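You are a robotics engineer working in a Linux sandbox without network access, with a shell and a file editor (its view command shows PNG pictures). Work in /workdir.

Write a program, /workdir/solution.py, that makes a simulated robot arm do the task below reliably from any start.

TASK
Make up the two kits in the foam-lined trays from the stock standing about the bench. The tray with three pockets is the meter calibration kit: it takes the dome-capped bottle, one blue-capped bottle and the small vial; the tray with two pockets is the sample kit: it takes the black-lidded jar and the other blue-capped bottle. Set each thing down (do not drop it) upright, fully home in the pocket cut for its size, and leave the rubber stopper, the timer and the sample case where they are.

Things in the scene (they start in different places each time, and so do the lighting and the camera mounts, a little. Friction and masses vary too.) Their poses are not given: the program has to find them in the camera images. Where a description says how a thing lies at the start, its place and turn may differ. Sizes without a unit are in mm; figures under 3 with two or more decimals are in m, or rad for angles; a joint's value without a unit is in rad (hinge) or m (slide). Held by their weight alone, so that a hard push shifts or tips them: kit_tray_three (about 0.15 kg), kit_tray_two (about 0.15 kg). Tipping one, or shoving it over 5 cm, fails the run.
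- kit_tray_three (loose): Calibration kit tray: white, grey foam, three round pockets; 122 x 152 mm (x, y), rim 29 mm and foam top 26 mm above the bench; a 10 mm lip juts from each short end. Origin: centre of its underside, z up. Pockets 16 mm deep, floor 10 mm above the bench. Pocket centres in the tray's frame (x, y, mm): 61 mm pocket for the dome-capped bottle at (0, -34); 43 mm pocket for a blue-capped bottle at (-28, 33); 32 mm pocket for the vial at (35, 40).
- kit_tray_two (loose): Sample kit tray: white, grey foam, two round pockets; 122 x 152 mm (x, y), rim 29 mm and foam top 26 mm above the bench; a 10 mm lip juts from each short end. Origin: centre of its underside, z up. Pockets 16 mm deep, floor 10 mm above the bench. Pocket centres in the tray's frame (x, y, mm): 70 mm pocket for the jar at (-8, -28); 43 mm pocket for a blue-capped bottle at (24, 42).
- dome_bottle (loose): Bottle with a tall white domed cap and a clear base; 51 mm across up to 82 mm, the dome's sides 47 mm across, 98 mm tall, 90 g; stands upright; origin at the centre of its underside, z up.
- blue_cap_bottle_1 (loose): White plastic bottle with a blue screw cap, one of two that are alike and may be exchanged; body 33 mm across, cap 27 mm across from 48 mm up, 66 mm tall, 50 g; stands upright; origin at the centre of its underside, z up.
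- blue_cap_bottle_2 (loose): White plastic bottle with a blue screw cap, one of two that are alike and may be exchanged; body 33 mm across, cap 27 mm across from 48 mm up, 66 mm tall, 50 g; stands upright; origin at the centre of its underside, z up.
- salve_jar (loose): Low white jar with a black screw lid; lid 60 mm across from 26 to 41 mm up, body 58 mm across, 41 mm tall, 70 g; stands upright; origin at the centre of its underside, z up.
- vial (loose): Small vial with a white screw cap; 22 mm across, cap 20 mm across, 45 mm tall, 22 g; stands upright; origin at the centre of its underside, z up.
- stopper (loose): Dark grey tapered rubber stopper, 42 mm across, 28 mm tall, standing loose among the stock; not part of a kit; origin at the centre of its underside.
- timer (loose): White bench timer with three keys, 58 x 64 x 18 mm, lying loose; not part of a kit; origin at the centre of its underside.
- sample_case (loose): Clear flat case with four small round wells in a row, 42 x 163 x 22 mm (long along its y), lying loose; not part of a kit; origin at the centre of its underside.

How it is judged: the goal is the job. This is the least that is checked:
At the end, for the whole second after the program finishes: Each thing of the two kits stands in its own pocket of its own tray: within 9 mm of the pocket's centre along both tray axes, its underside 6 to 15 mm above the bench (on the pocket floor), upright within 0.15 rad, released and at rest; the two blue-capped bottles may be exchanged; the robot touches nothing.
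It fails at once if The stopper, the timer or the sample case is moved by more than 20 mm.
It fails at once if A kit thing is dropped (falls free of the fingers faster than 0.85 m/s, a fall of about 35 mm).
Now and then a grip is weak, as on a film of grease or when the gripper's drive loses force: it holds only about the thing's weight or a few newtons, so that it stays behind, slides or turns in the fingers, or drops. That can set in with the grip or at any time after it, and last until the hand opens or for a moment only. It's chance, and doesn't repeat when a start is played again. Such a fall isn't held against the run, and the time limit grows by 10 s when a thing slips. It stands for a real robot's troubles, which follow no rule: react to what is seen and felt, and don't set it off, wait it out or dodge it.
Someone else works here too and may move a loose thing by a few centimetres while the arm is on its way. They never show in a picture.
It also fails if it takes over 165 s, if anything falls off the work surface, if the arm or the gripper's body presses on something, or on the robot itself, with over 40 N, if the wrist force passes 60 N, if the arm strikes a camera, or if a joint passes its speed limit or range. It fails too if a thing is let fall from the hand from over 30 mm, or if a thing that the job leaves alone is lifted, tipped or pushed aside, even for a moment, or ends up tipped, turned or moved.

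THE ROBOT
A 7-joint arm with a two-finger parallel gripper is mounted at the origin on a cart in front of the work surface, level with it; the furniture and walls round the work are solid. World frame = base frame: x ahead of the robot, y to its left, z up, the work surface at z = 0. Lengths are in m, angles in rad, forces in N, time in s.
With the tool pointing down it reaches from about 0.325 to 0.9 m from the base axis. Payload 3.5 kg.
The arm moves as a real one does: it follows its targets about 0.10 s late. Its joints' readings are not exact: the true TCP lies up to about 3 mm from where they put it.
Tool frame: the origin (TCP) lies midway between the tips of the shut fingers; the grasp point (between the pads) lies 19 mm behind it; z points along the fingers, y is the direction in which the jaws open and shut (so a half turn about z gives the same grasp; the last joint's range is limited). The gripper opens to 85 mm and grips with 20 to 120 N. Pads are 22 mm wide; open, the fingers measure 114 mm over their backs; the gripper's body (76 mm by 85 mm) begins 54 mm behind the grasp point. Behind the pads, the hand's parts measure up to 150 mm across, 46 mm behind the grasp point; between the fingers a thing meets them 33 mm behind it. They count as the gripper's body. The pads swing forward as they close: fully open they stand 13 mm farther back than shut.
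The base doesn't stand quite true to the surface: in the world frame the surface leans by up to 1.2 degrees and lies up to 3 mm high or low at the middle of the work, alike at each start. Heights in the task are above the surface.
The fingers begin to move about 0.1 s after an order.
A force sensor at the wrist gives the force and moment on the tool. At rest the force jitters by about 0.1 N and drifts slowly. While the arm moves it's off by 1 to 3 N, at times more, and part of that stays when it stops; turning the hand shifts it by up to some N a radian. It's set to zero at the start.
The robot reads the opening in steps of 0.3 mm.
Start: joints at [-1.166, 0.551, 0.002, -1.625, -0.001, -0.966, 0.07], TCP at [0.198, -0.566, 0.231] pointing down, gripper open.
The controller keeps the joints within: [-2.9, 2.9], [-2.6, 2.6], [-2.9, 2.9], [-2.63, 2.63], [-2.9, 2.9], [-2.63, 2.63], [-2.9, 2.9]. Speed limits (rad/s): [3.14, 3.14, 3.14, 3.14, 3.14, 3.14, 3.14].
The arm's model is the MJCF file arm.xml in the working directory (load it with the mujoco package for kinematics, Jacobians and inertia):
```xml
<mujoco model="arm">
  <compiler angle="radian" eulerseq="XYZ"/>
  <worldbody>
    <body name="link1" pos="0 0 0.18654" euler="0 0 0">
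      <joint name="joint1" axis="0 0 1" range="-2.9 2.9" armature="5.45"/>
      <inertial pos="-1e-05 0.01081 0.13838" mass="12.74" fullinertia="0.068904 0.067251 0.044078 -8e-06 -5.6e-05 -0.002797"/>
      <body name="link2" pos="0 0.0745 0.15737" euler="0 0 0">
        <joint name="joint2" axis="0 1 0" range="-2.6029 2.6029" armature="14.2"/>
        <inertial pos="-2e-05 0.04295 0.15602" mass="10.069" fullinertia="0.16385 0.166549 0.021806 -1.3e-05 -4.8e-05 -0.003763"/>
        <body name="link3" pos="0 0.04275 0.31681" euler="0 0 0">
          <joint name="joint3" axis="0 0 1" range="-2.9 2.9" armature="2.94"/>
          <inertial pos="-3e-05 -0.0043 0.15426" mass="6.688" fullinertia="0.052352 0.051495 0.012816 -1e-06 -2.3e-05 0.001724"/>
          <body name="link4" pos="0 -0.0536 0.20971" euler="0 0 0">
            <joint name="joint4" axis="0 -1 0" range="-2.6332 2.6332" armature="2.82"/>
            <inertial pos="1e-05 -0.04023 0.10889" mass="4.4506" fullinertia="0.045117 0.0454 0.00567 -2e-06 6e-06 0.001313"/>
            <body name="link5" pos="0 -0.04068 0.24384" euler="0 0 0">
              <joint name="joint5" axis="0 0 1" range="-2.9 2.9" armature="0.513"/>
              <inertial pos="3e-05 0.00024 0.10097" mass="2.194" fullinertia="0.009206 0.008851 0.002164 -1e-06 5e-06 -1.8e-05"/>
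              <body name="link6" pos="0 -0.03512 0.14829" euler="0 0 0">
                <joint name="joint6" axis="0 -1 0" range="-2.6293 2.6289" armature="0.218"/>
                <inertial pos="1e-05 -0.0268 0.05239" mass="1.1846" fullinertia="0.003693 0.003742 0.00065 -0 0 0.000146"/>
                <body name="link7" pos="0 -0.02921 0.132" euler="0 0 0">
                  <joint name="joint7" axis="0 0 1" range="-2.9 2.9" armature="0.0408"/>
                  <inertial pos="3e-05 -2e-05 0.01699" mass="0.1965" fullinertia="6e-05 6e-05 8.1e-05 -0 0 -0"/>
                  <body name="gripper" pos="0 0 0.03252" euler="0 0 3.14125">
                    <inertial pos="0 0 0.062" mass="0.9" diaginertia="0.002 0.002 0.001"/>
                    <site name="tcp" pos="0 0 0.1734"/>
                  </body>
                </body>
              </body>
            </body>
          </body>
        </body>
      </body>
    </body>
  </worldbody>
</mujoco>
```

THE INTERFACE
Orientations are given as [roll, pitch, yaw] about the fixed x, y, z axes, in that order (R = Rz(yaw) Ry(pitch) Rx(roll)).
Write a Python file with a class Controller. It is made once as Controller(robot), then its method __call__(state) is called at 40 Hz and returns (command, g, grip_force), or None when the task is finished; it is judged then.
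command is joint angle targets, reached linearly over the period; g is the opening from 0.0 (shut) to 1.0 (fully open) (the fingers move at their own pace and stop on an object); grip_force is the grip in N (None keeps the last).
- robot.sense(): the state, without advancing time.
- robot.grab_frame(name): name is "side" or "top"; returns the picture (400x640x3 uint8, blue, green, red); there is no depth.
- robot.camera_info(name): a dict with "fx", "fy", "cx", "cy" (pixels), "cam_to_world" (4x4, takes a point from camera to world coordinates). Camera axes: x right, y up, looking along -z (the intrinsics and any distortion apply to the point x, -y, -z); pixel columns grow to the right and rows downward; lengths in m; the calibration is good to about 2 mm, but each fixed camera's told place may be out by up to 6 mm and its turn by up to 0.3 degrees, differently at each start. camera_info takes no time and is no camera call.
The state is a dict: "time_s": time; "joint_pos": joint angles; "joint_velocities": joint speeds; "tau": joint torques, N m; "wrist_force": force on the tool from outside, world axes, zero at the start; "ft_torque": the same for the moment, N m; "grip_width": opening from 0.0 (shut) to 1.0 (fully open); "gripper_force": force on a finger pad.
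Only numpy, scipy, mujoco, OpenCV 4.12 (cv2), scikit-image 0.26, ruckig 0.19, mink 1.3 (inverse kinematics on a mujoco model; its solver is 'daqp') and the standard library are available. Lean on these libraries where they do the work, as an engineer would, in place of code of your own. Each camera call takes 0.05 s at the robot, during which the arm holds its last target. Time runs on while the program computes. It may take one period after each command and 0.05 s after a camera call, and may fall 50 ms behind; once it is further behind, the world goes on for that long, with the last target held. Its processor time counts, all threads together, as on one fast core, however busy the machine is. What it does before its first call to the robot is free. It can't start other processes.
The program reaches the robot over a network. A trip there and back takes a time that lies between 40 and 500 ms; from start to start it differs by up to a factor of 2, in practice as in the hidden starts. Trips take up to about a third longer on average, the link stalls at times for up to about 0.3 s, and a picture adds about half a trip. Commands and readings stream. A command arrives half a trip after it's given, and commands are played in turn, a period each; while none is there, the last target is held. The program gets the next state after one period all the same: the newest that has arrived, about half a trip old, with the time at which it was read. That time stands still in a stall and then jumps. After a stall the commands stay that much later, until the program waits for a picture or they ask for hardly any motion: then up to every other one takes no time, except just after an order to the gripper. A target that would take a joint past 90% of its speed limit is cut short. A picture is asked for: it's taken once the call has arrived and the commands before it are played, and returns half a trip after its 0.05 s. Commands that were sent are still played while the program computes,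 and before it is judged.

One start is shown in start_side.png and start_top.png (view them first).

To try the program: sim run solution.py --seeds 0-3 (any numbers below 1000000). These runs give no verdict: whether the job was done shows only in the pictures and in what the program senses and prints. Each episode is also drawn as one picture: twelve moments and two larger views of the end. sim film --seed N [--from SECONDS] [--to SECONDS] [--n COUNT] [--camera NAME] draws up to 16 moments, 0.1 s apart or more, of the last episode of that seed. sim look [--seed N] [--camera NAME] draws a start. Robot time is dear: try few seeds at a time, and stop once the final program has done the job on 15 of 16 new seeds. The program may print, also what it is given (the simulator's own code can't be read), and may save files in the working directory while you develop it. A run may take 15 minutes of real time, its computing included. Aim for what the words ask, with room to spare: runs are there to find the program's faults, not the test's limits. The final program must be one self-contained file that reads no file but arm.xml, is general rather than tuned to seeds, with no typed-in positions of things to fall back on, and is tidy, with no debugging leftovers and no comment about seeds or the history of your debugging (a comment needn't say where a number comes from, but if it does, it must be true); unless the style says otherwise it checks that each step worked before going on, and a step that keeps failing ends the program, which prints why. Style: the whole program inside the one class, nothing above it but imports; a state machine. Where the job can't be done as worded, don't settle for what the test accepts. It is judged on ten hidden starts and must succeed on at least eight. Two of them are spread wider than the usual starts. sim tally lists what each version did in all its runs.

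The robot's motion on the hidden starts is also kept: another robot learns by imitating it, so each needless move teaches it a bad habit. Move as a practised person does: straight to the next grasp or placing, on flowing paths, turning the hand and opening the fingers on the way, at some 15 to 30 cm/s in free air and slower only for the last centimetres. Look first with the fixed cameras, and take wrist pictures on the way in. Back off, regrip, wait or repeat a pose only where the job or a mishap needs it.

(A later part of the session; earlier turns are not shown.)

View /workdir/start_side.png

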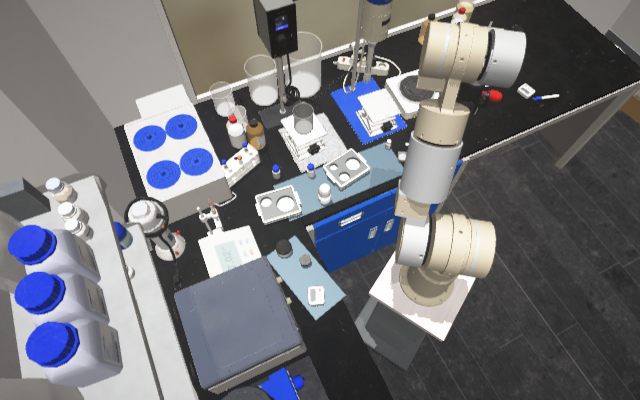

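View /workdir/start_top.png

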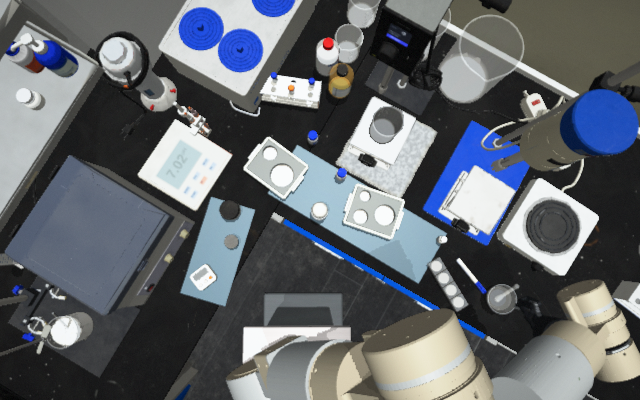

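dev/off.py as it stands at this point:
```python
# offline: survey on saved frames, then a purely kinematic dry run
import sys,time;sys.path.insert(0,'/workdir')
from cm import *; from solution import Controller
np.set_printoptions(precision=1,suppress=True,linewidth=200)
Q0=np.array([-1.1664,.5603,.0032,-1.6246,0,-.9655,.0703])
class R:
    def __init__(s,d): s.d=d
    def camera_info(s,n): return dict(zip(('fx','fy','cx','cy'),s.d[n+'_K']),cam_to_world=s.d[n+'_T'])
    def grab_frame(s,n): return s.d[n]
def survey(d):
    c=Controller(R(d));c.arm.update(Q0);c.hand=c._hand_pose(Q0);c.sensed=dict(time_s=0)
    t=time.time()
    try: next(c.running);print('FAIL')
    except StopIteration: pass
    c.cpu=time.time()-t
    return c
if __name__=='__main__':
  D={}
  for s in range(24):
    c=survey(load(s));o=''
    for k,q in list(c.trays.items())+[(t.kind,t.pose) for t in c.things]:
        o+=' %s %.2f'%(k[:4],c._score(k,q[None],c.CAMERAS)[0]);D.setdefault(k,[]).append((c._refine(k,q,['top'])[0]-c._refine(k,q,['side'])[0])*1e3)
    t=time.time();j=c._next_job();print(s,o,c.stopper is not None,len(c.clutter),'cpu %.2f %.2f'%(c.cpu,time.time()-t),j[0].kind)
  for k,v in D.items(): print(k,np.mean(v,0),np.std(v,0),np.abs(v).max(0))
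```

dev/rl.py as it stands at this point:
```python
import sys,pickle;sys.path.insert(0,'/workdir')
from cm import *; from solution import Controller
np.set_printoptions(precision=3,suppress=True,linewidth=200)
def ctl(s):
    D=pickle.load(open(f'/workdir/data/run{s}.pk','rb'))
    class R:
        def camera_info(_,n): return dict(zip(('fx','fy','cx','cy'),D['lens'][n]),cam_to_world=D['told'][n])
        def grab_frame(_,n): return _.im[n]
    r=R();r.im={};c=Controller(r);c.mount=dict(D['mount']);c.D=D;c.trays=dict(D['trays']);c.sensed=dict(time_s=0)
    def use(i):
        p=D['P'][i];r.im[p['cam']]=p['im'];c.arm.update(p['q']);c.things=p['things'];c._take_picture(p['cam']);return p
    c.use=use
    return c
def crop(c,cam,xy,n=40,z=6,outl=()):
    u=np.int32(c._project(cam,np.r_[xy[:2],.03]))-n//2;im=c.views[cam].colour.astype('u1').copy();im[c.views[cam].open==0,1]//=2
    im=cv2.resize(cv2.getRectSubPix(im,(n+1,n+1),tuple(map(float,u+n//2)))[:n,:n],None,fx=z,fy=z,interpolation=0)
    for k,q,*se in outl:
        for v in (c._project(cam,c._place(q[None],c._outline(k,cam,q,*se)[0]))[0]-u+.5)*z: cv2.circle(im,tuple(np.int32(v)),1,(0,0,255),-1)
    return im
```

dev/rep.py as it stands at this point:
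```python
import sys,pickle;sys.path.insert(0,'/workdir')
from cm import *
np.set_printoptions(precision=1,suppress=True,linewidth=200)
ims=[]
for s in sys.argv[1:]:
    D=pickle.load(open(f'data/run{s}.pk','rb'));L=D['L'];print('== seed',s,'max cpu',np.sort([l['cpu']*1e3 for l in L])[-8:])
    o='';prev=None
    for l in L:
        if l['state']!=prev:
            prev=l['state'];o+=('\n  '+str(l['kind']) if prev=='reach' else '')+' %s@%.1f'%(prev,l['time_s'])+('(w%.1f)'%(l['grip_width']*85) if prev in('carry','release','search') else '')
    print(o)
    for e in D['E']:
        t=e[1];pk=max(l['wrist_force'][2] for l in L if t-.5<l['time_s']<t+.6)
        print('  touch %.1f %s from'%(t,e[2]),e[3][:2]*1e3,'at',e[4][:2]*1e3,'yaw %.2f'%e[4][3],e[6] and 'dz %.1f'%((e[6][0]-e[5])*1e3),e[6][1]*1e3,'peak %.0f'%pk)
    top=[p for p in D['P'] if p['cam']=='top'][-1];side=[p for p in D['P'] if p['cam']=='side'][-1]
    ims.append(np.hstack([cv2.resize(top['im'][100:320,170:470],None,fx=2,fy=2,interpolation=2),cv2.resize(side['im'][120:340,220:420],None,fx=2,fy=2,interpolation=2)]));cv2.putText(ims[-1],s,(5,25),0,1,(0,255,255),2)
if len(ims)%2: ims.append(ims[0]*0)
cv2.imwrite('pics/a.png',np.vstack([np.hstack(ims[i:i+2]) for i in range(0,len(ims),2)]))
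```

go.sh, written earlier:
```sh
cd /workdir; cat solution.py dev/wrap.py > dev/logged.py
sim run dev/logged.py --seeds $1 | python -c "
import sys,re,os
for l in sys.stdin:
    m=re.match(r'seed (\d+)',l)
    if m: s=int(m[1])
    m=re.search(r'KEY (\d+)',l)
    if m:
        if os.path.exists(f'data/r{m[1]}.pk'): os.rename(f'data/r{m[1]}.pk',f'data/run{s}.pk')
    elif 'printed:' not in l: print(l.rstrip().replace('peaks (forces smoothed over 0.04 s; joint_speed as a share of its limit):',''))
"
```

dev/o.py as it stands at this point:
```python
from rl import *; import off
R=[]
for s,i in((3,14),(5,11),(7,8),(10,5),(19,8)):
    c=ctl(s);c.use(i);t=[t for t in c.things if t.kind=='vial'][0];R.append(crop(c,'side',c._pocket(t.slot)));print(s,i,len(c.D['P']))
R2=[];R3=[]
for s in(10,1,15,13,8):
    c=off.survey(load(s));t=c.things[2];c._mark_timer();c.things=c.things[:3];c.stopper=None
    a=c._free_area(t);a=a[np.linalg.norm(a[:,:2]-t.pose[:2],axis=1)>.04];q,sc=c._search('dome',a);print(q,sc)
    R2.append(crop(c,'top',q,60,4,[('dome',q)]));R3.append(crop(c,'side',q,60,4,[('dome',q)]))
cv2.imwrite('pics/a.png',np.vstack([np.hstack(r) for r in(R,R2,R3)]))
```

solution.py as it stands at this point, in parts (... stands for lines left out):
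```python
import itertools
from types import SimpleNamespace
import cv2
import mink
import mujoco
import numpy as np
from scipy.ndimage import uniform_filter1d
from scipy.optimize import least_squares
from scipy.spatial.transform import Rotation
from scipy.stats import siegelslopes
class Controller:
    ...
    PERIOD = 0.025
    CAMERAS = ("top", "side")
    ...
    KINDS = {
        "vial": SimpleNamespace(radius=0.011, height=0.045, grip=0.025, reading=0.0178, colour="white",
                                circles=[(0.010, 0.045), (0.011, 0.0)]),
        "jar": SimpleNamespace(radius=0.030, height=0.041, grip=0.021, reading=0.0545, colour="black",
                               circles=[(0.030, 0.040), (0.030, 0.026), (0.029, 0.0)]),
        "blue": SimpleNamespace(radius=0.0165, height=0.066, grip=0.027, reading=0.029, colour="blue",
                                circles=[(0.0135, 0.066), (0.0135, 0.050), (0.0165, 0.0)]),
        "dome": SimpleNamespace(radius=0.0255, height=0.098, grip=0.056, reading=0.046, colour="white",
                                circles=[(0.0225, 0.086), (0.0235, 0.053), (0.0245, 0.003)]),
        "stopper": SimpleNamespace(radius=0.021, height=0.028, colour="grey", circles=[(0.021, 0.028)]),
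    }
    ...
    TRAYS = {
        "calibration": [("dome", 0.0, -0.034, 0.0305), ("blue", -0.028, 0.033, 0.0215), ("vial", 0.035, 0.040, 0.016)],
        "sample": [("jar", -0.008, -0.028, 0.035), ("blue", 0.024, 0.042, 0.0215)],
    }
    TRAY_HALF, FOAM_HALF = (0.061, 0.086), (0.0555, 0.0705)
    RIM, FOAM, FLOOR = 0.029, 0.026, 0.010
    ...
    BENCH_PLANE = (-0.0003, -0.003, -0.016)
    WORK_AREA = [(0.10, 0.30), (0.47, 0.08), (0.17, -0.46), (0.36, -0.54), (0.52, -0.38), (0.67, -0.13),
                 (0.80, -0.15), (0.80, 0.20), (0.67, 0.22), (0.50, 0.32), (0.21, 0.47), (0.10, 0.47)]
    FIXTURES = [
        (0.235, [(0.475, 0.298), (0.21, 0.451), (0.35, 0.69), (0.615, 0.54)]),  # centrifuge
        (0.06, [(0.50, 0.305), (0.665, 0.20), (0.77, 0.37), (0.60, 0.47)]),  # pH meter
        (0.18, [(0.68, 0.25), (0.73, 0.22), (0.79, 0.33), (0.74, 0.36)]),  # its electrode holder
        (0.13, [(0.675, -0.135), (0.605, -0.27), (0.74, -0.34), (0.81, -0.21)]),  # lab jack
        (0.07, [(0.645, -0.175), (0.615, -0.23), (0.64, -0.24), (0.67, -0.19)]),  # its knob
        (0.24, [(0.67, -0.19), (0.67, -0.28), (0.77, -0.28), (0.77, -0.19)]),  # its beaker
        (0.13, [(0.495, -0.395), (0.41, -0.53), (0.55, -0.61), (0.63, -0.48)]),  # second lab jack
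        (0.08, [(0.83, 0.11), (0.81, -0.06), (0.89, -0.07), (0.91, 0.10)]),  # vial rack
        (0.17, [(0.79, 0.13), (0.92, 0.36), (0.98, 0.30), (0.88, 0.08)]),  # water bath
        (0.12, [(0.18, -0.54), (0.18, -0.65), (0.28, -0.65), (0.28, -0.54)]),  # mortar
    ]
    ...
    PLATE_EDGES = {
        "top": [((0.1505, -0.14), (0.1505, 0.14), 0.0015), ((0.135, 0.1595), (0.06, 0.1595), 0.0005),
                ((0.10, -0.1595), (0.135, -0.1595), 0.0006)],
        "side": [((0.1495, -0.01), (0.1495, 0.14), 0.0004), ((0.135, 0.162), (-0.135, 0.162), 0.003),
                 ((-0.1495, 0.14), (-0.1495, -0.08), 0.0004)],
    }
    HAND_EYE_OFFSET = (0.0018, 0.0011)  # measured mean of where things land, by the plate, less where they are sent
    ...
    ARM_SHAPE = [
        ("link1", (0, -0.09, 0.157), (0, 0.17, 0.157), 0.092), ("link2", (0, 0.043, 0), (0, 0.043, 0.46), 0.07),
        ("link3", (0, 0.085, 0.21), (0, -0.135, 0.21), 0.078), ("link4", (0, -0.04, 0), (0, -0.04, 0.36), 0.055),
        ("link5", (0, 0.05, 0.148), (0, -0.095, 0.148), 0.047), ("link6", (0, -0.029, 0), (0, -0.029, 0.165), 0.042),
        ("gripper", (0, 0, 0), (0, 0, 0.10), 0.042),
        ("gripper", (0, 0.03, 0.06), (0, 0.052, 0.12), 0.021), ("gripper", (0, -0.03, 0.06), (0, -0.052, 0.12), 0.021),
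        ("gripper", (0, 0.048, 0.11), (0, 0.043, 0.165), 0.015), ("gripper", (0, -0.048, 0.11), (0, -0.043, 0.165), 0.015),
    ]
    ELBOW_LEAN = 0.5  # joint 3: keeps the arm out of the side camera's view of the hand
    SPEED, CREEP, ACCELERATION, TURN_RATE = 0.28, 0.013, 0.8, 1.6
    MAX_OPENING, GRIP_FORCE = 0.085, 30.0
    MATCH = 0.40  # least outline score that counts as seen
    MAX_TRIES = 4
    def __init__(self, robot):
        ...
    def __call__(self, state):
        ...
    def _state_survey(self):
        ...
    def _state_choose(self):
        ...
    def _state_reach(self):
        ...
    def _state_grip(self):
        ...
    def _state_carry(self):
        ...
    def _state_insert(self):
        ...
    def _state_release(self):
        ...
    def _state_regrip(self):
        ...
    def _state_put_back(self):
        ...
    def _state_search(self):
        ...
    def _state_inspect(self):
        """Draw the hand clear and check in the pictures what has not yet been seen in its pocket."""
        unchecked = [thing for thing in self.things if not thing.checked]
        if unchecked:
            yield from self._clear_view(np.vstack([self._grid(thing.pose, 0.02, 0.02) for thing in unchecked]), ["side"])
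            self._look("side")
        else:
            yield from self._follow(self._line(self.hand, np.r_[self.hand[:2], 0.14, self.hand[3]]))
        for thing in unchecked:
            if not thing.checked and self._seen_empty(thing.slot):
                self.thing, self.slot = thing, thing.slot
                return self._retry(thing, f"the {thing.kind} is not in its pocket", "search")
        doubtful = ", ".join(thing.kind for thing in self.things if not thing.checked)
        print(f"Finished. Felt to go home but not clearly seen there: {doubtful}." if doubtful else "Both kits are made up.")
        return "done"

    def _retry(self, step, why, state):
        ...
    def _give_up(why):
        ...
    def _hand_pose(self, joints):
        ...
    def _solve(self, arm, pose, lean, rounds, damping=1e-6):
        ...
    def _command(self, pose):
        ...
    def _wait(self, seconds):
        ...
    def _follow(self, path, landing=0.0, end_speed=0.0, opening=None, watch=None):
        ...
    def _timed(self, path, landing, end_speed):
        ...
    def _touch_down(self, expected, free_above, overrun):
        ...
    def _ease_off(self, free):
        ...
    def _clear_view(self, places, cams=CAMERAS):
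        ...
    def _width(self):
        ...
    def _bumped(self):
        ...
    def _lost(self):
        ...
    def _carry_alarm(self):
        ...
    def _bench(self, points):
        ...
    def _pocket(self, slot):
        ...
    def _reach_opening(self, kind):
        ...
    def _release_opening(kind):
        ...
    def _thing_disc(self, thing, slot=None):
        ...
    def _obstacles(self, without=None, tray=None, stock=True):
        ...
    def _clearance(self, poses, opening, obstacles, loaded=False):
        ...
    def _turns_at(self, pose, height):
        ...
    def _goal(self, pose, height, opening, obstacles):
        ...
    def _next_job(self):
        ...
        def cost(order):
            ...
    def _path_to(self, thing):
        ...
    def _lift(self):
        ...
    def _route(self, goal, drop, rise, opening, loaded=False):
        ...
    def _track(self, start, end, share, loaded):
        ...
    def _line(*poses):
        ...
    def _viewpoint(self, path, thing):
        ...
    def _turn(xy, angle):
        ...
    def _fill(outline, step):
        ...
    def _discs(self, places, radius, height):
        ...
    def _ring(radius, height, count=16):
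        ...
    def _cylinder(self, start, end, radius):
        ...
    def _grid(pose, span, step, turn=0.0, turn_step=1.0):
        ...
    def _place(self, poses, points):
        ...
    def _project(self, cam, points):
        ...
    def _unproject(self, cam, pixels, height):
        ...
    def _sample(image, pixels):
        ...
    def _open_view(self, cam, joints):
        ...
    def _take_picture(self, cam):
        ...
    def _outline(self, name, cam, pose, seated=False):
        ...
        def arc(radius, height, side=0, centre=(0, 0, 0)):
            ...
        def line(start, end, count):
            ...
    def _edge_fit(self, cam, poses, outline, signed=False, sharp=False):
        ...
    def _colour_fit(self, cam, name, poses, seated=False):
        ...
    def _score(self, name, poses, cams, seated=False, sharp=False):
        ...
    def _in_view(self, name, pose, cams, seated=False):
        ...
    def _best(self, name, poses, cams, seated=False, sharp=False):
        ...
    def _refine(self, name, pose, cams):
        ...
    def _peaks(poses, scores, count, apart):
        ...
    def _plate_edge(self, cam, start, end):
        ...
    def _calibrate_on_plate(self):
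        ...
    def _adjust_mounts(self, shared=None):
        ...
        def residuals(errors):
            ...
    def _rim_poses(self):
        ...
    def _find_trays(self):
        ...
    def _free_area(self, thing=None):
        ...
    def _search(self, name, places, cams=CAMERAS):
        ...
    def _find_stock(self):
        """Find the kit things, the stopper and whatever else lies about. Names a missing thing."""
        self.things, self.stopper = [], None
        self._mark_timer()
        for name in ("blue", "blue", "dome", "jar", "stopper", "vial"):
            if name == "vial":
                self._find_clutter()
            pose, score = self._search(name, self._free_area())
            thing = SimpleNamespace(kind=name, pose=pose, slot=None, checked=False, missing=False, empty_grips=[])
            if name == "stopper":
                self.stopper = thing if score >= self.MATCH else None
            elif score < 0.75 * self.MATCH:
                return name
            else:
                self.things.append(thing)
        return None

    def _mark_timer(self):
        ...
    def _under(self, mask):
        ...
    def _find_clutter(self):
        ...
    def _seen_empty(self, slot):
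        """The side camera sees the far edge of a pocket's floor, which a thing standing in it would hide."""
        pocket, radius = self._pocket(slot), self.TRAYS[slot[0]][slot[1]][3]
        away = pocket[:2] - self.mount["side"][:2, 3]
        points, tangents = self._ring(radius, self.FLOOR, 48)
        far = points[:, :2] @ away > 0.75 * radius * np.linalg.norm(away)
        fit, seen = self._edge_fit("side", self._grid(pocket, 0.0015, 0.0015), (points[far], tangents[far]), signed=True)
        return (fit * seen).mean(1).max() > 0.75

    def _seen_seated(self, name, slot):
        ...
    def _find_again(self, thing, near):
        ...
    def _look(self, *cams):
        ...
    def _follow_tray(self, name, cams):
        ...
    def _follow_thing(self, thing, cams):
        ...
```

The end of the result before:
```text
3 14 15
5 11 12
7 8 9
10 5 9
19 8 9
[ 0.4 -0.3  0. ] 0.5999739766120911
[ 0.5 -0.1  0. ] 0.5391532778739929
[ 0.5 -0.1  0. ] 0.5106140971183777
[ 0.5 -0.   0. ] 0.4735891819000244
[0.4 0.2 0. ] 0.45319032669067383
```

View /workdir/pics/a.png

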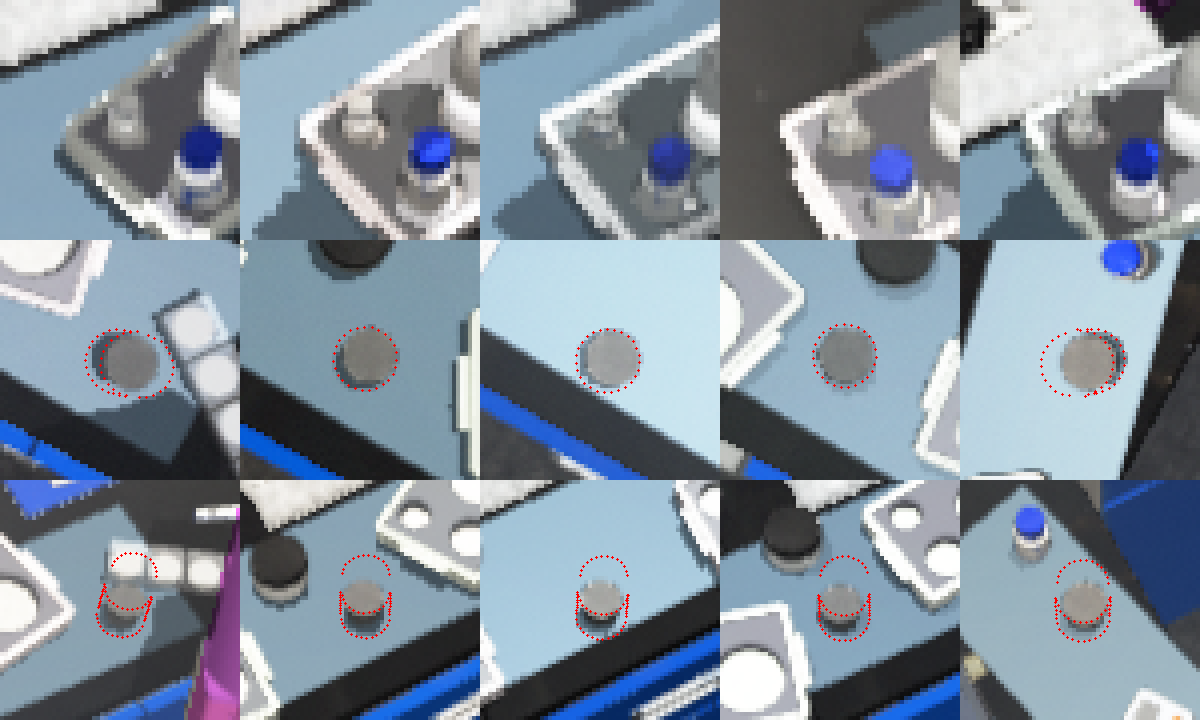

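```bash
cd /workdir && export OMP_NUM_THREADS=1; cat > dev/o.py <<'E'
from off import *
for s in range(24):
    c=survey(load(s));d=c.things[2].pose;st=c.stopper.pose;o=[]
    for k in('dome','stopper'):
        for q in(d,st): o.append(c._search(k,c._grid(q,.02,.004))[1])
    br=[]
    for k,q in(('dome',d),('stopper',st)):
        r,h=c.KINDS[k].circles[0]
        for cam in c.CAMERAS: br.append(int(c._sample(c.views[cam].colour,c._project(cam,c._place(q[None],c._ring(r/2,h,5)[0])))[...,1].mean()))
    print(s,' '.join('%.2f'%x for x in o),br)
E
python dev/o.py
```

```text
0 0.82 0.11 0.11 0.92 [249, 253, 126, 145]
1 0.75 0.54 0.29 0.68 [245, 251, 121, 145]
2 0.85 0.31 -0.02 0.61 [244, 252, 127, 138]
3 0.64 0.33 0.27 0.78 [247, 252, 125, 148]
4 0.73 0.23 0.11 0.68 [251, 252, 154, 156]
5 0.77 0.26 0.30 0.96 [250, 253, 151, 159]
6 0.68 0.32 0.19 0.72 [249, 253, 152, 158]
7 0.68 0.32 0.29 0.76 [250, 252, 137, 153]
8 0.66 0.45 0.11 0.73 [251, 250, 150, 152]
9 0.87 0.47 0.19 0.50 [250, 252, 143, 151]
10 0.80 0.59 0.23 0.65 [242, 249, 119, 145]
11 0.86 0.10 0.09 0.70 [242, 249, 123, 143]
12 0.80 0.27 0.14 0.68 [250, 253, 138, 152]
13 0.88 0.47 0.13 0.70 [244, 253, 127, 146]
14 0.85 0.24 0.17 0.58 [246, 253, 121, 143]
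15 0.77 0.51 0.14 0.66 [249, 253, 160, 167]
16 0.73 0.20 0.33 0.97 [251, 253, 144, 158]
17 0.64 0.35 0.26 0.73 [245, 249, 125, 141]
18 0.60 0.41 0.19 0.74 [244, 253, 125, 145]
19 0.65 0.16 0.25 0.67 [247, 252, 125, 144]
20 0.87 0.00 0.32 0.63 [250, 246, 66, 74]
21 0.72 0.46 0.36 0.54 [246, 250, 135, 151]
22 0.81 0.38 0.10 0.67 [250, 250, 149, 152]
23 0.86 0.23 -0.01 0.68 [244, 252, 127, 134]
```

```bash
cd /workdir && export OMP_NUM_THREADS=1; sed -i 's/("blue", "blue", "dome", "jar", "stopper", "vial")/("blue", "blue", "jar", "stopper", "dome", "vial")/' solution.py
python - <<'E'
s=open('solution.py').read()
a="""        return (fit * seen).mean(1).max() > 0.75
"""
print(s.count(a))
E
python dev/off.py | cut -c1-120
cat > dev/o.py <<'E'
from rl import *
for s,i in((3,14),(5,11),(7,8),(10,5),(19,8),(16,6),(18,-1),(16,-1)):
    c=ctl(s);
    if i<0: i=max(n for n,p in enumerate(c.D['P']) if p['cam']=='side')
    p=c.use(i);print(s,i,p['cam'],p['state'])
    if p['cam']=='side':
      for sl in(('calibration',0),('calibration',2)):
        slot=sl;pocket, radius = c._pocket(slot), c.TRAYS[slot[0]][slot[1]][3]
        away = pocket[:2] - c.mount["side"][:2, 3]
        points, tangents = c._ring(radius, c.FLOOR, 48)
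        far = points[:, :2] @ away > 0.75 * radius * np.linalg.norm(away)
        fit, seen = c._edge_fit("side", c._grid(pocket, 0.0015, 0.0015), (points[far], tangents[far]), signed=True)
        print('  ',sl,(fit*seen).mean(1).max(),c._seen_seated(c.TRAYS[slot[0]][slot[1]][0],slot))
    if (s,i)==(16,6):
        t=p['things'][p['cur']];print(t.kind,t.pose*1e3);c.stopper=None;print(c._follow_thing(t,[p['cam']]),t.pose*1e3)
        cv2.imwrite('pics/a.png',crop(c,p['cam'],t.pose,70,8,[('dome',t.pose)]))
E
python dev/o.py
```

View /workdir/pics/a.png

```text
1
0  cali 0.94 samp 0.95 blue 0.74 blue 0.63 jar 0.67 dome 0.82 vial 0.74 True 956 cpu 1.32 0.06 blue
1  cali 0.93 samp 0.94 blue 0.89 blue 0.68 jar 0.86 dome 0.75 vial 0.72 True 924 cpu 1.14 0.06 vial
2  cali 0.91 samp 0.94 blue 0.79 blue 0.66 jar 0.75 dome 0.85 vial 0.72 True 711 cpu 1.21 0.05 blue
3  cali 0.86 samp 0.87 blue 0.72 blue 0.68 jar 0.62 dome 0.64 vial 0.71 True 777 cpu 1.11 0.06 blue
4  cali 0.91 samp 0.92 blue 0.80 blue 0.73 jar 0.79 dome 0.73 vial 0.81 True 826 cpu 1.11 0.05 blue
5  cali 0.83 samp 0.88 blue 0.74 blue 0.61 jar 0.71 dome 0.77 vial 0.56 True 877 cpu 1.12 0.05 vial
6  cali 0.87 samp 0.89 blue 0.80 blue 0.74 jar 0.61 dome 0.68 vial 0.73 True 762 cpu 1.20 0.06 dome
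7  cali 0.94 samp 0.94 blue 0.78 blue 0.78 jar 0.65 dome 0.69 vial 0.71 True 673 cpu 1.10 0.05 vial
8  cali 0.81 samp 0.82 blue 0.86 blue 0.79 jar 0.92 dome 0.66 vial 0.57 True 895 cpu 1.12 0.05 dome
9  cali 0.80 samp 0.78 blue 0.75 blue 0.75 jar 0.93 dome 0.87 vial 0.63 True 758 cpu 1.14 0.06 vial
10  cali 0.92 samp 0.92 blue 0.87 blue 0.62 jar 0.86 dome 0.81 vial 0.67 True 928 cpu 1.18 0.06 vial
11  cali 0.94 samp 0.95 blue 0.79 blue 0.74 jar 0.85 dome 0.86 vial 0.68 True 756 cpu 1.15 0.06 blue
12  cali 0.93 samp 0.94 blue 0.85 blue 0.75 jar 0.97 dome 0.80 vial 0.69 True 743 cpu 1.18 0.05 vial
13  cali 0.92 samp 0.94 blue 0.90 blue 0.63 jar 0.70 dome 0.87 vial 0.86 True 760 cpu 1.27 0.06 blue
14  cali 0.92 samp 0.95 blue 0.80 blue 0.70 jar 0.71 dome 0.85 vial 0.59 True 915 cpu 1.25 0.06 vial
15  cali 0.81 samp 0.79 blue 0.78 blue 0.64 jar 0.60 dome 0.78 vial 0.58 True 940 cpu 1.30 0.06 vial
16  cali 0.89 samp 0.90 blue 0.89 blue 0.77 jar 0.84 dome 0.73 vial 0.67 True 795 cpu 1.21 0.05 blue
17  cali 0.93 samp 0.94 blue 0.89 blue 0.64 jar 0.76 dome 0.64 vial 0.80 True 787 cpu 1.24 0.06 blue
18  cali 0.90 samp 0.93 blue 0.88 blue 0.64 jar 0.93 dome 0.60 vial 0.65 True 948 cpu 1.19 0.06 blue
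19  cali 0.93 samp 0.95 blue 0.81 blue 0.80 jar 0.91 dome 0.65 vial 0.86 True 804 cpu 1.28 0.05 jar
20  cali 0.89 samp 0.92 blue 0.86 blue 0.63 jar 0.90 dome 0.88 vial 0.65 True 944 cpu 1.35 0.06 vial
21  cali 0.91 samp 0.91 blue 0.77 blue 0.71 jar 0.82 dome 0.72 vial 0.83 True 760 cpu 1.26 0.06 blue
22  cali 0.90 samp 0.91 blue 0.81 blue 0.72 jar 0.83 dome 0.81 vial 0.72 True 897 cpu 1.24 0.06 vial
23  cali 0.83 samp 0.83 blue 0.83 blue 0.75 jar 0.68 dome 0.86 vial 0.73 True 955 cpu 1.24 0.05 vial
calibration [-0.  -0.1 -1.7] [0.4 0.3 6.8] [ 0.6  0.6 20. ]
sample [ 0.  0. -5.] [0.4 0.2 5.6] [ 0.8  0.3 16. ]
blue [-0.3  0.5  0. ] [1.2 1.2 0. ] [4.3 3.3 0. ]
jar [-1.1 -0.2  0. ] [2.1 2.3 0. ] [7.7 5.  0. ]
dome [-0.8  2.   0. ] [2.5 2.9 0. ] [8.  9.8 0. ]
vial [-0.7  1.9  0. ] [1.6 1.3 0. ] [4.5 4.3 0. ]
3 14 side inspect
   ('calibration', 0) 0.09785691 True
   ('calibration', 2) 0.7927894 False
5 11 side inspect
   ('calibration', 0) -0.28425363 True
   ('calibration', 2) 0.8355351 False
7 8 side inspect
   ('calibration', 0) 0.11775767 True
   ('calibration', 2) 0.38407803 False
10 5 side reach
   ('calibration', 0) 0.052229084 True
   ('calibration', 2) 0.5974666 False
19 8 side inspect
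   ('calibration', 0) 0.296627 True
   ('calibration', 2) 0.67051315 False
16 6 side reach
   ('calibration', 0) 0.0 False
   ('calibration', 2) -0.022200378 True
dome [604.5 -84.2   0. ]
False [604.5 -84.2   0. ]
18 12 side inspect
   ('calibration', 0) 0.29449022 True
   ('calibration', 2) 0.96011823 False
16 8 side search
   ('calibration', 0) 0.7180718 False
   ('calibration', 2) -0.035762798 True
```

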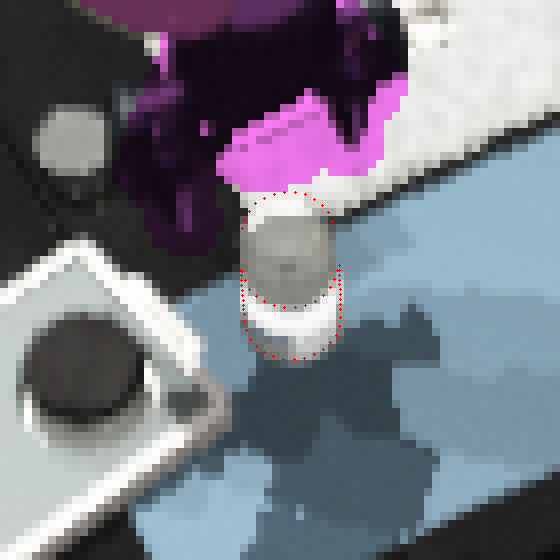

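```bash
cd /workdir && python - <<'E'
s=open('solution.py').read()
def rep(a,b):
    global s
    assert s.count(a)==1,a
    s=s.replace(a,b)
rep("""        else:
            yield from self._follow(self._line(self.hand, np.r_[self.hand[:2], 0.14, self.hand[3]]))
""","")
rep("""                self.thing, self.slot = thing, thing.slot
                return self._retry(thing, f"the {thing.kind} is not in its pocket", "search")
""","""                self._look("top")
                if self._find_again(thing, thing.pose) and not thing.slot:
                    return self._retry(thing, f"the {thing.kind} is not in its pocket", "choose")
""")
rep("""        print(f"Finished. Felt to go home but not clearly seen there: {doubtful}." if doubtful else "Both kits are made up.")""",
"""        print(f"Finished; felt to go home but not seen there: {doubtful}." if doubtful else "Both kits are made up.")""")
open('solution.py','w').write(s)
E
bash dev/go.sh 24-31 | grep -v drawn; python dev/rep.py 24 25 26 27 28 29 30 31
```

View /workdir/pics/a.png

```text
seed 24: ran (46.64 s, 0.67 s of it while the program computed)
   {'wrist_N': 15.67, 'joint_speed': 0.43}; upsets: ['dome_bottle was moved 35 mm at 6.0 s']
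    Both kits are made up.
seed 25: ran (46.82 s, 0.78 s of it while the program computed)
   {'wrist_N': 14.45, 'joint_speed': 0.48}
    Finished; felt to go home but not seen there: vial.
seed 26: ran (47.43 s, 0.75 s of it while the program computed)
   {'wrist_N': 17.35, 'joint_speed': 0.45}
    Both kits are made up.
seed 27: ran (47.76 s, 0.64 s of it while the program computed)
   {'wrist_N': 13.34, 'joint_speed': 0.37}; upsets: ['dome_bottle was moved 32 mm at 2.1 s']
    29.4 s: the grip on the vial is weak; trying again
    Both kits are made up.
seed 28: ran (41.73 s, 0.51 s of it while the program computed)
   {'wrist_N': 17.16, 'joint_speed': 0.45}
    Both kits are made up.
seed 29: ran (49.24 s, 0.83 s of it while the program computed)
   {'wrist_N': 17.92, 'joint_speed': 0.51}
    Both kits are made up.
seed 30: ran (44.16 s, 0.59 s of it while the program computed)
   {'wrist_N': 13.81, 'joint_speed': 0.52}
    Finished; felt to go home but not seen there: blue.
seed 31: ran (55.39 s, 0.81 s of it while the program computed)
   {'wrist_N': 18.96, 'joint_speed': 0.53}; upsets: ['dome_bottle was moved 18 mm at 17.4 s']
    5.4 s: the grip on the blue is weak; trying again
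    20.0 s: the grip on the vial is weak; trying again
    Both kits are made up.
8 run
== seed 24 max cpu [  26.1   61.4   63.2   80.5   95.   131.5  151.5 1327.3]

  blue reach@0.0 grip@4.3 carry@4.9(w30.5) insert@6.5 release@9.5(w30.5)
  jar reach@9.7 grip@13.7 carry@14.3(w56.0) insert@16.5 release@18.9(w56.0)
  blue reach@19.1 grip@21.8 carry@22.6(w30.5) insert@24.4 release@26.6(w30.5)
  vial reach@26.8 grip@29.7 carry@30.4(w18.4) insert@32.7 release@35.4(w18.4)
  dome reach@35.6 grip@38.6 carry@39.2(w44.0) insert@41.2 release@43.7(w44.0) inspect@43.9 done@44.7
  touch 9.5 blue from [ 415.2 -419.7] at [ 404.1 -245.4] yaw -1.07 dz 1.0 [-1.6 -1.6] peak 16
  touch 18.9 jar from [416.8 229.7] at [634.3  51.9] yaw -0.50 dz -1.1 [ 2.9 18.5] peak 12
  touch 26.6 blue from [503.5 113.7] at [705.5  81.2] yaw -0.26 dz -1.2 [-4.4 -9.9] peak 7
  touch 35.4 vial from [544.8 -18.8] at [ 466.7 -255.5] yaw 0.19 dz 0.6 [-3.8  9.6] peak 11
  touch 43.7 dome from [ 522.8 -156. ] at [ 413.2 -317.5] yaw -0.84 dz 1.0 [13.  -4.1] peak 14
== seed 25 max cpu [  37.2   41.6   42.6   47.4   65.    80.4  157.4 1473.8]

  dome reach@0.0 grip@4.2 carry@4.8(w44.2) insert@7.7 release@9.7(w44.2)
  blue reach@9.9 grip@12.7 carry@13.2(w30.2) insert@15.7 release@17.6(w30.2)
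  vial reach@17.8 grip@22.3 carry@22.9(w18.7) insert@25.8 release@27.0(w17.9)
  jar reach@27.1 grip@30.3 carry@30.8(w55.2) insert@33.7 release@36.3(w55.2)
  blue reach@36.6 grip@39.3 carry@39.9(w29.9) insert@41.3 release@43.6(w29.9) inspect@43.8 done@44.8
  touch 9.7 dome from [ 408.8 -385.2] at [573.   31.1] yaw -1.24 dz 0.1 [ 1.4 -9.3] peak 8
  touch 17.6 blue from [687.7 -52.8] at [569.8 103.6] yaw -1.22 dz 1.1 [-8.7  0.8] peak 15
  touch 27.0 vial from [300.8 320.8] at [631.3  88.5] yaw 0.38 dz 12.6 [-4.9 -0.7] peak 11
  touch 36.3 jar from [469.2 170.9] at [ 460.5 -274.5] yaw -0.77 dz 0.2 [21.3  9.5] peak 12
  touch 43.6 blue from [ 468.3 -104. ] at [ 515.2 -220.3] yaw -1.60 dz -0.5 [-3.6  0.8] peak 12
== seed 26 max cpu [  22.    29.3   30.6   31.1   41.1   53.1   56.2 1454.1]

  vial reach@0.0 grip@4.2 carry@4.8(w18.7) insert@7.5 release@10.1(w18.7)
  blue reach@10.3 grip@12.8 carry@13.4(w30.2) insert@14.8 release@17.3(w30.2)
  dome reach@17.5 grip@20.5 carry@21.1(w44.2) insert@22.7 release@24.9(w44.2)
  jar reach@25.1 grip@28.6 carry@29.2(w55.8) insert@33.2 release@37.3(w55.8)
  blue reach@37.5 grip@40.3 carry@40.9(w30.5) insert@42.2 release@44.6(w30.5) inspect@44.8 done@45.7
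  touch 10.1 vial from [ 297.7 -346.5] at [581.7  80.5] yaw -1.26 dz -1.7 [-16.3   9.6] peak 9
  touch 17.3 blue from [503.2 184. ] at [518.4  83.2] yaw -0.74 dz 0.4 [-6.5  7.2] peak 11
  touch 24.9 dome from [686.3 -49.1] at [535.8  12.7] yaw -0.81 dz 1.6 [ 3.7 -9. ] peak 18
  touch 37.3 jar from [362.5 284.5] at [ 403.3 -295. ] yaw 1.48 dz 0.1 [-25.2   1. ] peak 12
  touch 44.6 blue from [ 507.2 -164. ] at [ 473.  -262.3] yaw 1.18 dz 0.5 [ -4.1 -12.8] peak 14
== seed 27 max cpu [  29.9   47.6   52.2   53.9   72.9  104.8  193.3 1325.8]

  blue reach@0.0 grip@4.9 carry@5.6(w30.5) insert@6.9 release@10.3(w30.5)
  blue reach@10.5 grip@13.2 carry@13.8(w29.4) insert@15.4 release@17.5(w29.1)
  jar reach@17.7 grip@21.1 carry@21.6(w55.8) insert@23.5 release@25.9(w55.8)
  vial reach@26.0 grip@28.4 carry@29.0(w17.9) regrip@29.4 search@29.6(w0.3)
  vial reach@30.6 grip@32.4 carry@33.2(w17.6) insert@35.1 release@37.1(w17.6)
  dome reach@37.3 grip@40.5 carry@41.0(w44.8) insert@42.6 release@45.1(w44.8) inspect@45.3 done@46.1
  touch 10.3 blue from [ 420.3 -115.2] at [ 462.8 -207.6] yaw -1.26 dz 0.0 [-1.6  4.8] peak 13
  touch 17.5 blue from [548.8 -87.7] at [663.6  64. ] yaw -1.20 dz -0.6 [-19.6  -5.3] peak 6
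  touch 25.9 jar from [394.5 220.9] at [594.4  30.2] yaw -0.32 dz -1.1 [ 0.6 19.7] peak 11
  touch 29.6 vial from [665.7 -65.7] at [665.5 -66. ] yaw -1.09 dz 23.4 [0. 0.] peak 4
  touch 37.1 vial from [666.3 -66.6] at [ 524.  -223.9] yaw -0.98 dz 1.2 [-8.2  1.4] peak 14
  touch 45.1 dome from [ 294.  -280.2] at [ 464.6 -280.2] yaw -1.00 dz -1.0 [-5.3  1.1] peak 12
== seed 28 max cpu [  29.2   36.7   53.9   86.8   91.    96.2   96.5 1019.6]

  blue reach@0.0 grip@4.1 carry@4.7(w29.9) insert@6.4 release@9.0(w29.9)
  vial reach@9.2 grip@11.6 carry@12.2(w18.4) insert@14.0 release@16.1(w18.4)
  blue reach@16.3 grip@18.7 carry@19.2(w30.2) insert@20.9 release@22.8(w30.2)
  dome reach@23.0 grip@26.1 carry@26.7(w45.1) insert@28.7 release@30.7(w45.1)
  jar reach@30.9 grip@33.7 carry@34.2(w55.2) insert@36.1 release@38.8(w55.2) inspect@39.0 done@39.9
  touch 9.0 blue from [ 427.1 -365.1] at [ 472.1 -175.6] yaw -1.08 dz 0.6 [-3.2 -0.7] peak 13
  touch 16.1 vial from [ 576.8 -158.8] at [675.3  81.2] yaw -0.97 dz -0.5 [-4.3  2.2] peak 8
  touch 22.8 blue from [708.5 -15.7] at [617.3 106.8] yaw -0.92 dz 1.1 [-9.1 -2.6] peak 17
  touch 30.7 dome from [535.1 207.5] at [607.9  34.8] yaw -0.83 dz 0.4 [  1.5 -12.5] peak 9
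  touch 38.8 jar from [500.8 -68.3] at [ 422.7 -234.7] yaw -1.55 dz 0.9 [15.9  2.6] peak 13
== seed 29 max cpu [  26.9   29.9   36.3   37.4   40.6   48.1   57.7 1301.3]

  blue reach@0.0 grip@5.8 carry@6.5(w29.9) insert@8.2 release@11.3(w29.9)
  dome reach@11.4 grip@14.4 carry@15.1(w44.0) insert@17.0 release@19.5(w43.7)
  vial reach@19.7 grip@22.5 carry@23.1(w18.4) insert@25.3 release@27.4(w18.4)
  blue reach@27.6 grip@31.1 carry@31.7(w29.1) insert@35.1 release@37.7(w29.1)
  jar reach@37.9 grip@40.4 carry@41.0(w56.0) insert@42.9 release@46.3(w55.8) inspect@46.5 done@47.4
  touch 11.3 blue from [561.5 -86. ] at [583.4 129. ] yaw -1.18 dz 0.1 [-12.8   1. ] peak 8
  touch 19.5 dome from [471.2 215.3] at [583.   56.4] yaw -0.89 dz -0.1 [-24.9 -16.2] peak 14
  touch 27.4 vial from [509.1 156.5] at [644.2 110.8] yaw 0.00 dz -0.6 [-10.2  10.7] peak 6
  touch 37.7 blue from [686.3 -81.2] at [ 439.7 -298.6] yaw 1.50 dz 1.9 [-1.1 11. ] peak 18
  touch 46.3 jar from [ 450.9 -181.2] at [ 374.2 -339.2] yaw 1.28 dz 0.5 [15.6 -3.3] peak 14
== seed 30 max cpu [  36.8   39.8   41.4   56.    58.4   60.6   96.4 1313.3]

  jar reach@0.0 grip@3.9 carry@4.4(w55.5) insert@5.9 release@8.4(w55.5)
  blue reach@8.6 grip@11.9 carry@12.4(w30.5) insert@13.7 release@15.7(w30.5)
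  blue reach@15.9 grip@20.0 carry@20.6(w29.9) insert@23.0 release@25.4(w29.9)
  dome reach@25.6 grip@28.4 carry@29.0(w45.3) insert@31.3 release@33.5(w45.3)
  vial reach@33.7 grip@36.3 carry@36.8(w18.1) insert@38.9 release@41.2(w18.1) inspect@41.4 done@42.4
  touch 8.4 jar from [ 346.  -336.5] at [ 428.3 -192.5] yaw -1.22 dz 0.2 [-23.9  -0.8] peak 10
  touch 15.7 blue from [553.7 -93.4] at [ 498.9 -162. ] yaw 0.59 dz 0.8 [-0.3  0.3] peak 13
  touch 25.4 blue from [334.  293.2] at [576.2 112.6] yaw 1.97 dz -1.7 [-9.4 -4.1] peak 11
  touch 33.5 dome from [405.7 205.1] at [589.1  41.1] yaw 2.05 dz -0.9 [-19.4 -12.8] peak 13
  touch 41.2 vial from [713.2  49.1] at [639.2 105.8] yaw 0.51 dz 0.9 [-4.  -7.8] peak 14
== seed 31 max cpu [  47.9   54.5   85.5  100.7  109.4  136.4  205.1 1301.7]

  blue reach@0.0 grip@4.4 carry@5.1(w29.1) regrip@5.4 grip@9.6 carry@10.4(w29.1) insert@12.1 release@16.0(w29.1)
  vial reach@16.2 grip@18.9 carry@19.6(w17.9) regrip@20.0 search@20.3(w7.7)
  vial reach@21.2 grip@23.3 carry@23.9(w17.9) insert@25.3 release@27.7(w17.9)
  jar reach@27.9 grip@30.4 carry@31.1(w55.8) insert@32.5 release@35.5(w55.8)
  blue reach@35.7 grip@38.4 carry@39.0(w29.4) insert@40.8 release@43.3(w29.4)
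  dome reach@43.4 grip@46.4 carry@47.1(w43.7) insert@50.0 release@52.3(w43.7) inspect@52.5 done@53.4
  touch 9.1 blue from [ 325.7 -338.9] at [ 325.7 -338.9] yaw -1.23 dz 0.1 [0. 0.] peak 1
  touch 16.0 blue from [ 325.7 -338.9] at [ 471.7 -204.7] yaw -1.17 dz -0.5 [-7.9 -0.2] peak 12
  touch 20.3 vial from [ 541.2 -122. ] at [ 541.2 -122.4] yaw -1.31 dz 23.4 [0. 0.] peak 2
  touch 27.7 vial from [ 540.5 -121.5] at [ 534.1 -215.9] yaw -0.86 dz 0.2 [2.2 1.1] peak 9
  touch 35.5 jar from [459.5 -94.3] at [547.6   5. ] yaw -1.28 dz -0.5 [-16.9  -8.6] peak 11
  touch 43.3 blue from [477.2 124.8] at [617.3  37.7] yaw -0.21 dz -0.9 [-1.9 -5.3] peak 13
  touch 52.3 dome from [709.2 -61.2] at [ 479.6 -276.9] yaw -1.00 dz 1.7 [-13.6  -0.7] peak 19
```

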